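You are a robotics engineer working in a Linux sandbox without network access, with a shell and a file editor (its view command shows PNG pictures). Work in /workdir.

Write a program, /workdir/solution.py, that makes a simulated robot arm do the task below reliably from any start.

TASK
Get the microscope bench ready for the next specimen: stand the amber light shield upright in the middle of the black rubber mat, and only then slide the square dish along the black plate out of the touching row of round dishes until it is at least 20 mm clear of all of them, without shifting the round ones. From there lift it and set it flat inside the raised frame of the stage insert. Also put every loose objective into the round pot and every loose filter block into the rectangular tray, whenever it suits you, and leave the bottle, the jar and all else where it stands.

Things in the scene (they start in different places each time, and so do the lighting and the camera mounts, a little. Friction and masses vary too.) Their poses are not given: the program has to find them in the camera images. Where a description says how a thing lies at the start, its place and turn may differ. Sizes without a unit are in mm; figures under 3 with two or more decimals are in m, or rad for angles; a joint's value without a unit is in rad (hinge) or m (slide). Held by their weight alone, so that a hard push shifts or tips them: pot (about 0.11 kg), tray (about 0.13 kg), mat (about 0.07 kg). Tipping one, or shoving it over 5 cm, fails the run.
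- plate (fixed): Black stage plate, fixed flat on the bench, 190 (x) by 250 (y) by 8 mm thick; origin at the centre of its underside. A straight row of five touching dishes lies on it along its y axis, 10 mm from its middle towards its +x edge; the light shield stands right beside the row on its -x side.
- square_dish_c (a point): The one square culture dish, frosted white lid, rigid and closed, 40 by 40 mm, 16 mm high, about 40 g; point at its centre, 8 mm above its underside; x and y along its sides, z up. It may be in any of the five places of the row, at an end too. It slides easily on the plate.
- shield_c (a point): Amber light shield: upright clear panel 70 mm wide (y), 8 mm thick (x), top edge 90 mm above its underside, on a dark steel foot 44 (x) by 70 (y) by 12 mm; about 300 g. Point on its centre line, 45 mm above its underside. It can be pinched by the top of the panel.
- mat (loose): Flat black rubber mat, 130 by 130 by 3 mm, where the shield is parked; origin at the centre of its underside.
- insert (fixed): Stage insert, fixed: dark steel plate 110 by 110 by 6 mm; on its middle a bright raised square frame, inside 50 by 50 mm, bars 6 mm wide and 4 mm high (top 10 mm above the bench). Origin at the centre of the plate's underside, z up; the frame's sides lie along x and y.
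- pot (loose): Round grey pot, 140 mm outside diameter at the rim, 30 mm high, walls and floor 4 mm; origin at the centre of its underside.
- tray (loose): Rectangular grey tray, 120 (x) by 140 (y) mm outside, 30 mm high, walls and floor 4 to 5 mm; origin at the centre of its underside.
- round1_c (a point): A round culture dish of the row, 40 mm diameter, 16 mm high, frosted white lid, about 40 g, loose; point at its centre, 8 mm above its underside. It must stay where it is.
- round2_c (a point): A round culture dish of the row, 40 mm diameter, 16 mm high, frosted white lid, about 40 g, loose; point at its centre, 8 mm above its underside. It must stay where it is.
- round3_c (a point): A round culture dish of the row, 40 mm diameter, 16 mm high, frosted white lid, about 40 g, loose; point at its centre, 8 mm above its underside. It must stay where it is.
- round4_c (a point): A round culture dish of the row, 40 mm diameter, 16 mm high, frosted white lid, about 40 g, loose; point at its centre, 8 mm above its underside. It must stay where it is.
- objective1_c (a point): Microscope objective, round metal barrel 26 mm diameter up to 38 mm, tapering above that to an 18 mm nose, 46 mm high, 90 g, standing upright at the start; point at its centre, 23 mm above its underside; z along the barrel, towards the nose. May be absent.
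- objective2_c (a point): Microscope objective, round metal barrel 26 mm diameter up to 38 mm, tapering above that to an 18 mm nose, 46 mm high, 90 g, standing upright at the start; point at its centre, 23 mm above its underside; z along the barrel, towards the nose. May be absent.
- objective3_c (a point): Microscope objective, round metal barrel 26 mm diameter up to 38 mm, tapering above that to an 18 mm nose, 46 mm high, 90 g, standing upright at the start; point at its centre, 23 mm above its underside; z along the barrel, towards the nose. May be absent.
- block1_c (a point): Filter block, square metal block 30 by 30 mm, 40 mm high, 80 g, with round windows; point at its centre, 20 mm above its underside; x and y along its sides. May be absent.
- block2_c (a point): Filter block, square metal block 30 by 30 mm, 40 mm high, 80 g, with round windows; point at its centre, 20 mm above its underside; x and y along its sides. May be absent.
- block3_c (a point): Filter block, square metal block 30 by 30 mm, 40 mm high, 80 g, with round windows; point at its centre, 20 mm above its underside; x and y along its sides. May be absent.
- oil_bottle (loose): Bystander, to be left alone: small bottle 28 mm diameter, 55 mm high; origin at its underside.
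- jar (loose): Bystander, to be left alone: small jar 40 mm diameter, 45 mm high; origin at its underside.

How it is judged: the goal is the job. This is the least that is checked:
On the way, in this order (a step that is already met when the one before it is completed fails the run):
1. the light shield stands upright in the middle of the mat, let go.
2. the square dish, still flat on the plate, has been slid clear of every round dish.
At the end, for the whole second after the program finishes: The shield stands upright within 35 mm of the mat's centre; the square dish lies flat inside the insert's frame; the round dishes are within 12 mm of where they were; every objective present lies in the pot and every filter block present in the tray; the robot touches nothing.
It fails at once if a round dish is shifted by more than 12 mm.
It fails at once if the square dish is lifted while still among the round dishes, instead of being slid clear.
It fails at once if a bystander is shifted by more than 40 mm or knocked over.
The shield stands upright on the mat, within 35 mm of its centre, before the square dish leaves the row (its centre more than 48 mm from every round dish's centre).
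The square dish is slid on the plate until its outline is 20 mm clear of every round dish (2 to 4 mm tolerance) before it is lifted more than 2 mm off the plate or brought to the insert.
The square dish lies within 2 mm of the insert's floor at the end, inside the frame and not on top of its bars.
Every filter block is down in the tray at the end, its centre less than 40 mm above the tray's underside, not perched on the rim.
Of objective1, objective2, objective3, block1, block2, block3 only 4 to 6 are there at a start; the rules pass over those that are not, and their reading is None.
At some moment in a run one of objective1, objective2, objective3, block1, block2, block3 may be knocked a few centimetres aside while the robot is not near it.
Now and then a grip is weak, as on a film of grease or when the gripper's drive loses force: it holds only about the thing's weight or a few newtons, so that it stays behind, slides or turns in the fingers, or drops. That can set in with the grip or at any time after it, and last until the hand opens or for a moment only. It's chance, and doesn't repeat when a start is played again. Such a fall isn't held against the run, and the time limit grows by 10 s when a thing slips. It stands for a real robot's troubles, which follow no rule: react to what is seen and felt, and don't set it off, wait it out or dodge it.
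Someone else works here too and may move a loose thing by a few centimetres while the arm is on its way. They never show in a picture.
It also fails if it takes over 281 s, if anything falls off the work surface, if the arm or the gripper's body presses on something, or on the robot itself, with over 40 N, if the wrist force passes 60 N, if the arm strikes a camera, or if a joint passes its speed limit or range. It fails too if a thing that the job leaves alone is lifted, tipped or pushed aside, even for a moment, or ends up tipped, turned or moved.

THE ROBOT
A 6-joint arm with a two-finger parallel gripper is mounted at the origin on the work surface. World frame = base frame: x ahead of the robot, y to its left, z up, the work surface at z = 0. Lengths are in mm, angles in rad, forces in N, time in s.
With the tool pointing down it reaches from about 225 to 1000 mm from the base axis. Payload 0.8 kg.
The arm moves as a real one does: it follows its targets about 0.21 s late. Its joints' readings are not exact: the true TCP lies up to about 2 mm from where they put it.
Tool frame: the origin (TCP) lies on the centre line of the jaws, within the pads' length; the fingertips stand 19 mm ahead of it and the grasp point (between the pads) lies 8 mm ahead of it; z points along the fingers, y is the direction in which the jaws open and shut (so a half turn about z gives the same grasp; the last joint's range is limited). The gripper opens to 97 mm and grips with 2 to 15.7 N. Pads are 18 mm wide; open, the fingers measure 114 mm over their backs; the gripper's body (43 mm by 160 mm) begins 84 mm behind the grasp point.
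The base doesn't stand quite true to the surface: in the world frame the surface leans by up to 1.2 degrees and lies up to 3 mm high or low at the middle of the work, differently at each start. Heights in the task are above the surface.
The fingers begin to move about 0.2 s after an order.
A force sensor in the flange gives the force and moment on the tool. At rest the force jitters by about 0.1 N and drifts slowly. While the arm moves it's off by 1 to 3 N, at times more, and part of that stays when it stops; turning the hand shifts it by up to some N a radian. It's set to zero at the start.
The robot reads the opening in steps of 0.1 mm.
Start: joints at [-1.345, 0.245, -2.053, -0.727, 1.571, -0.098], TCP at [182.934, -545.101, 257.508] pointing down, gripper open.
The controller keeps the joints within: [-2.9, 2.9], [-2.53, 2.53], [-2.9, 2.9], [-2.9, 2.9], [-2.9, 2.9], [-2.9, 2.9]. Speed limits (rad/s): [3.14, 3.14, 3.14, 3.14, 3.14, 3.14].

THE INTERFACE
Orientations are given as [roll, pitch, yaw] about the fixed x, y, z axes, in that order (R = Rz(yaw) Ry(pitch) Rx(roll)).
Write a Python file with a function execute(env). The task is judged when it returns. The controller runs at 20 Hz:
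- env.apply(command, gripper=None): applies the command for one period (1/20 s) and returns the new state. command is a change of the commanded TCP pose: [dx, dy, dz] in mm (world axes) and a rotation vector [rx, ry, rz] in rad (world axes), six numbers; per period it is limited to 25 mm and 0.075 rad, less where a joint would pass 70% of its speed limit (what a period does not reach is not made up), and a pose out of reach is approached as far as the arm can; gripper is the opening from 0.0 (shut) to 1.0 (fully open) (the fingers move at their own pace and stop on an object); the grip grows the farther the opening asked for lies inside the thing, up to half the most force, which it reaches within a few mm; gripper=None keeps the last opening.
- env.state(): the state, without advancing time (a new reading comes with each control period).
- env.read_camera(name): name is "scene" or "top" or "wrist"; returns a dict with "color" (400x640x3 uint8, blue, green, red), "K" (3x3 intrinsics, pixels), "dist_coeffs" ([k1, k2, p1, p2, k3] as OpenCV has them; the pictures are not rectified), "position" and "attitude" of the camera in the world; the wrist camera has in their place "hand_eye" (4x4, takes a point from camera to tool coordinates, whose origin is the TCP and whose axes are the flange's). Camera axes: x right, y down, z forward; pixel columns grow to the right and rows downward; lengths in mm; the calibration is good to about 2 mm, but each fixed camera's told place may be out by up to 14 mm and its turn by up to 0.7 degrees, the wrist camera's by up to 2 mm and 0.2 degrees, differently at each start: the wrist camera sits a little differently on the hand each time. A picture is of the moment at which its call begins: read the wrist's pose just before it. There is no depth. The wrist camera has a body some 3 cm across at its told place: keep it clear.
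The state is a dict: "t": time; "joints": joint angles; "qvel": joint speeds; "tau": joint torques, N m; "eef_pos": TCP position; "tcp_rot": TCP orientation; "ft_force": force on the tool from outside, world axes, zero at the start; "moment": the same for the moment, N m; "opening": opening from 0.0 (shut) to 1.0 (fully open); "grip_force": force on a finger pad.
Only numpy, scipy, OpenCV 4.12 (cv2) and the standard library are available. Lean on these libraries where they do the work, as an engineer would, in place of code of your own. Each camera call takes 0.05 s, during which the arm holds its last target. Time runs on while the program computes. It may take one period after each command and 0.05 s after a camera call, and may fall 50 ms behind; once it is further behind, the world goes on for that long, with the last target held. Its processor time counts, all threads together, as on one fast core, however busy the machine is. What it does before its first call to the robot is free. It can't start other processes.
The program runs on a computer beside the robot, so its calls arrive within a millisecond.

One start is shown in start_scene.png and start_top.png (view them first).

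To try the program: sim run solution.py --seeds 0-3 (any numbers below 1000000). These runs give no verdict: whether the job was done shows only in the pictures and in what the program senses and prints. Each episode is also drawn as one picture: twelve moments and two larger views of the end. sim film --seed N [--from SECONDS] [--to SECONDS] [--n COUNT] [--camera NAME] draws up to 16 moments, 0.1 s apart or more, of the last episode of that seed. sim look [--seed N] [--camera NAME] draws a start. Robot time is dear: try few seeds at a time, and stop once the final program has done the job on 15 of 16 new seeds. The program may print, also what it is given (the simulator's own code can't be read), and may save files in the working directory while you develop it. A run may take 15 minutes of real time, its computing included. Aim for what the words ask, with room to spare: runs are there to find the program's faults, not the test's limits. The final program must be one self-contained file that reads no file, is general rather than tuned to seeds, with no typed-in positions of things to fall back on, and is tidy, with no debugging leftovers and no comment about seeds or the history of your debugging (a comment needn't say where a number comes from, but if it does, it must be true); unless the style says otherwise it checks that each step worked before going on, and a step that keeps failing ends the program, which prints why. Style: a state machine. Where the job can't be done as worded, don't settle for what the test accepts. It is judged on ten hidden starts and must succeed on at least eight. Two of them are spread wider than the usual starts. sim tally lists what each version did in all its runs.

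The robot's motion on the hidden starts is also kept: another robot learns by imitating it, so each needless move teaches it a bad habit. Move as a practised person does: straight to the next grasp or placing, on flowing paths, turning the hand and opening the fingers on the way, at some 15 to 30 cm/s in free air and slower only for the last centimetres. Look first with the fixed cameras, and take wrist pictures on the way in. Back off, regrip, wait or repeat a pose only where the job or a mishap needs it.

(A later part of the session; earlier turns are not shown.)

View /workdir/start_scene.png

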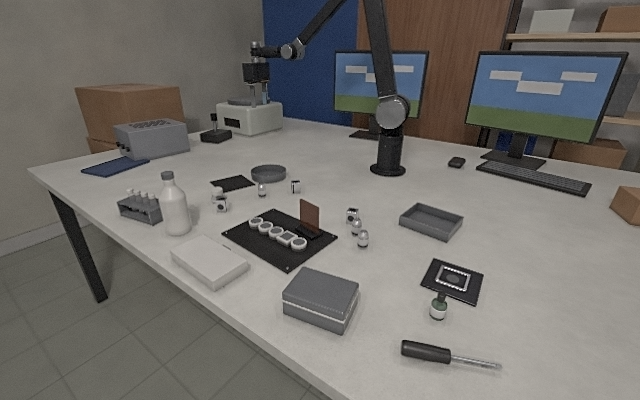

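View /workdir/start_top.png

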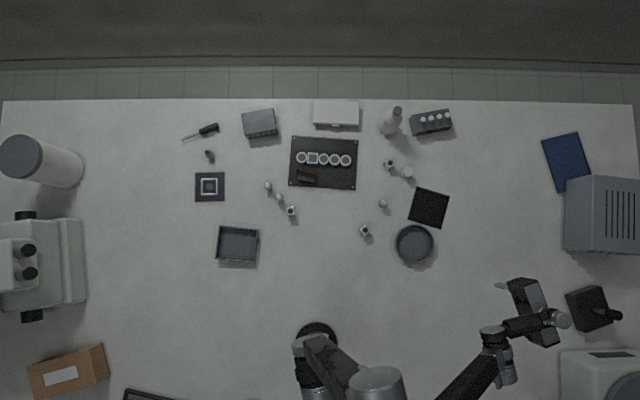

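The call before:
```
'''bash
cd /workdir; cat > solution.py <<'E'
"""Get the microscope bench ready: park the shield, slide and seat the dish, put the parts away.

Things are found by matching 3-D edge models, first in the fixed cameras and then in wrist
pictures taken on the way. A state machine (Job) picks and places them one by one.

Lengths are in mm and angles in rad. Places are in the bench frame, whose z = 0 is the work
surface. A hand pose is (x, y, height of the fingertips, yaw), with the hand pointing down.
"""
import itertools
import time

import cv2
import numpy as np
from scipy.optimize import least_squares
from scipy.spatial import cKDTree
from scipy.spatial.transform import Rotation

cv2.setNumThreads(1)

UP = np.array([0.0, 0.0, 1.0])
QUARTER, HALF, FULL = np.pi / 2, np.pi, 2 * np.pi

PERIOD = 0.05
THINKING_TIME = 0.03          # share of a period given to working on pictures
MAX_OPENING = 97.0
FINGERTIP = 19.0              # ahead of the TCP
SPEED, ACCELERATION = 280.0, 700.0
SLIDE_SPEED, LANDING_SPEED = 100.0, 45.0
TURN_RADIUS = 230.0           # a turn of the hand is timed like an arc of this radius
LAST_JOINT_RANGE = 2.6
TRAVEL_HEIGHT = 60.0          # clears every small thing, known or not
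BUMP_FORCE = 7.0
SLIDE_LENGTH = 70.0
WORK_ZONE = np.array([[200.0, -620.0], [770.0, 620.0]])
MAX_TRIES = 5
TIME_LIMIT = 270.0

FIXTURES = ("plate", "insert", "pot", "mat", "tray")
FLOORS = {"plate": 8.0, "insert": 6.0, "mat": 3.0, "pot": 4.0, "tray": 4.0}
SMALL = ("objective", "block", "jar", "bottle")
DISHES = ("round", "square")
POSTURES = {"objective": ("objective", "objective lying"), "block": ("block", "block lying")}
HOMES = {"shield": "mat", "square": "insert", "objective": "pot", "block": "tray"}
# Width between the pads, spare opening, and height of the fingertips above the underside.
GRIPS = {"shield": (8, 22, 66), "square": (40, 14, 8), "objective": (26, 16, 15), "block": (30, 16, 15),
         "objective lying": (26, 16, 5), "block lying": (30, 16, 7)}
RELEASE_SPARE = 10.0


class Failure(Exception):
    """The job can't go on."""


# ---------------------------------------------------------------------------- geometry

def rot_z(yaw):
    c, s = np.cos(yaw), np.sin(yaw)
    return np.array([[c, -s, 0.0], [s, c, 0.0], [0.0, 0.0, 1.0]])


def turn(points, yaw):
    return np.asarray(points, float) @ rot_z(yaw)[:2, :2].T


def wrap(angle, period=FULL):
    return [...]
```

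```text
SEED 0 survey 1.4
   [('plate', 609, 92), ('insert', 502, -311), ('pot', 346, -327), ('mat', 384, 322), ('tray', 506, 481), ('shield', 584, 158), ('square', 628, 128), ('block', 506, -161), ('block', 510, 343), ('bottle', 666, 390), ('jar', 628, -384), ('block', 564, 290), ('objective', 413, 160), ('objective', 636, -284), ('objective', 622, -226)]
    0.00 max 0.004 [0. 0. 0. 0. 0. 0. 0.] 19 [584.3 158.2   8. ] 2.922 0
    0.02 max 0.017 [0. 0. 0. 0. 0. 0. 0.] 19 [587.7 154.8   8. ] 2.922 0
    0.03 max 0.013 [0. 0. 0. 0. 0. 0. 0.] 19 [587.7 154.8   8. ] 2.922 0
    0.04 max 0.012 [-0.67  0.04  0.22  0.01  1.58 -0.06  0.  ] 19 [587.7 154.8   8. ] 2.922 0
    0.19 max 0.018 [-0.43  0.03  0.29 -0.08  2.47 -0.1  -0.  ] 19 [583.9 158.6   8. ] 2.936 1
    0.22 max 0.015 [ 1.11  0.11  0.56 -0.06  2.74 -0.09 -0.01] 19 [582.8 154.8   8. ] 2.949 2
    0.25 max 0.017 [ 1.29  0.07  0.59 -0.12  2.77 -0.09 -0.01] 19 [583.2 153.3   8. ] 2.949 3
    0.21 max 0.015 [ 1.66  0.09  0.65 -0.04  3.1  -0.06 -0.02] 19 [583.2 153.    8. ] 2.936 4
    0.15 max 0.012 [ 2.03  0.07  0.7  -0.05  3.33 -0.03 -0.04] 19 [583.2 153.3   8. ] 2.922 5
    0.14 max 0.012 [ 2.15  0.09  0.71 -0.08  3.42 -0.02 -0.05] 19 [582.8 152.6   8. ] 2.922 6
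    0.13 max 0.011 [ 2.19  0.07  0.71 -0.08  3.42 -0.02 -0.06] 19 [583.2 153.    8. ] 2.936 7
    0.12 max 0.011 [ 2.41  0.05  0.71 -0.2   3.33 -0.02 -0.08] 19 [583.2 152.6   8. ] 2.963 8
    0.12 max 0.010 [ 2.6   0.04  0.7  -0.4   3.21 -0.02 -0.1 ] 19 [582.4 152.6   8. ] 2.963 9
    0.16 max 0.013 [ 2.7   0.04  0.7  -0.4   3.2  -0.02 -0.11] 19 [582.4 152.6   8. ] 2.963 9
    0.16 max 0.013 [ 2.74  0.05  0.69 -0.41  3.19 -0.01 -0.12] 19 [582.4 152.6   8. ] 2.963 9
   [('plate', 606, 83, 9, 0), ('insert', 502, -314, 11, 0), ('pot', 351, -332, 5, 0), ('mat', 386, 314, 1, 0), ('tray', 506, 479, 0, 0), ('shield', 582, 153, 9, 0), ('round', 597, 7, 11, 0), ('round', 607, 46, 10, 0), ('round', 617, 85, 9, 0), ('square', 627, 124, 9, 0), ('round', 637, 163, 9, 0), ('block', 505, -162, 13, 0), ('block', 512, 334, 5, 0), ('bottle', 666, 388, 0, 0), ('jar', 628, -385, 2, 0), ('block', 565, 283, 6, 0), ('objective', 417, 155, 4, 0), ('objective', 637, -286, 6, 0), ('objective', 622, -230, 7, 2)]
Traceback (most recent call last):
  File "/workdir/t6.py", line 4, in <module>
    d=pickle.load(open(f'd/p{i}.pkl','rb')); b=Bench(); t=time.time(); b.survey([d['top'],d['scene']]); print('SEED',i,'survey',round(time.time()-t,2))
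                                                                       ~~~~~~~~^^^^^^^^^^^^^^^^^^^^^^^
  File "/workdir/solution.py", line 521, in survey
    self.find_fixtures(top)
    ~~~~~~~~~~~~~~~~~~^^^^^
  File "/workdir/solution.py", line 542, in find_fixtures
    raise Failure(f"the top camera shows no {kind}")
solution.Failure: the top camera shows no tray
```

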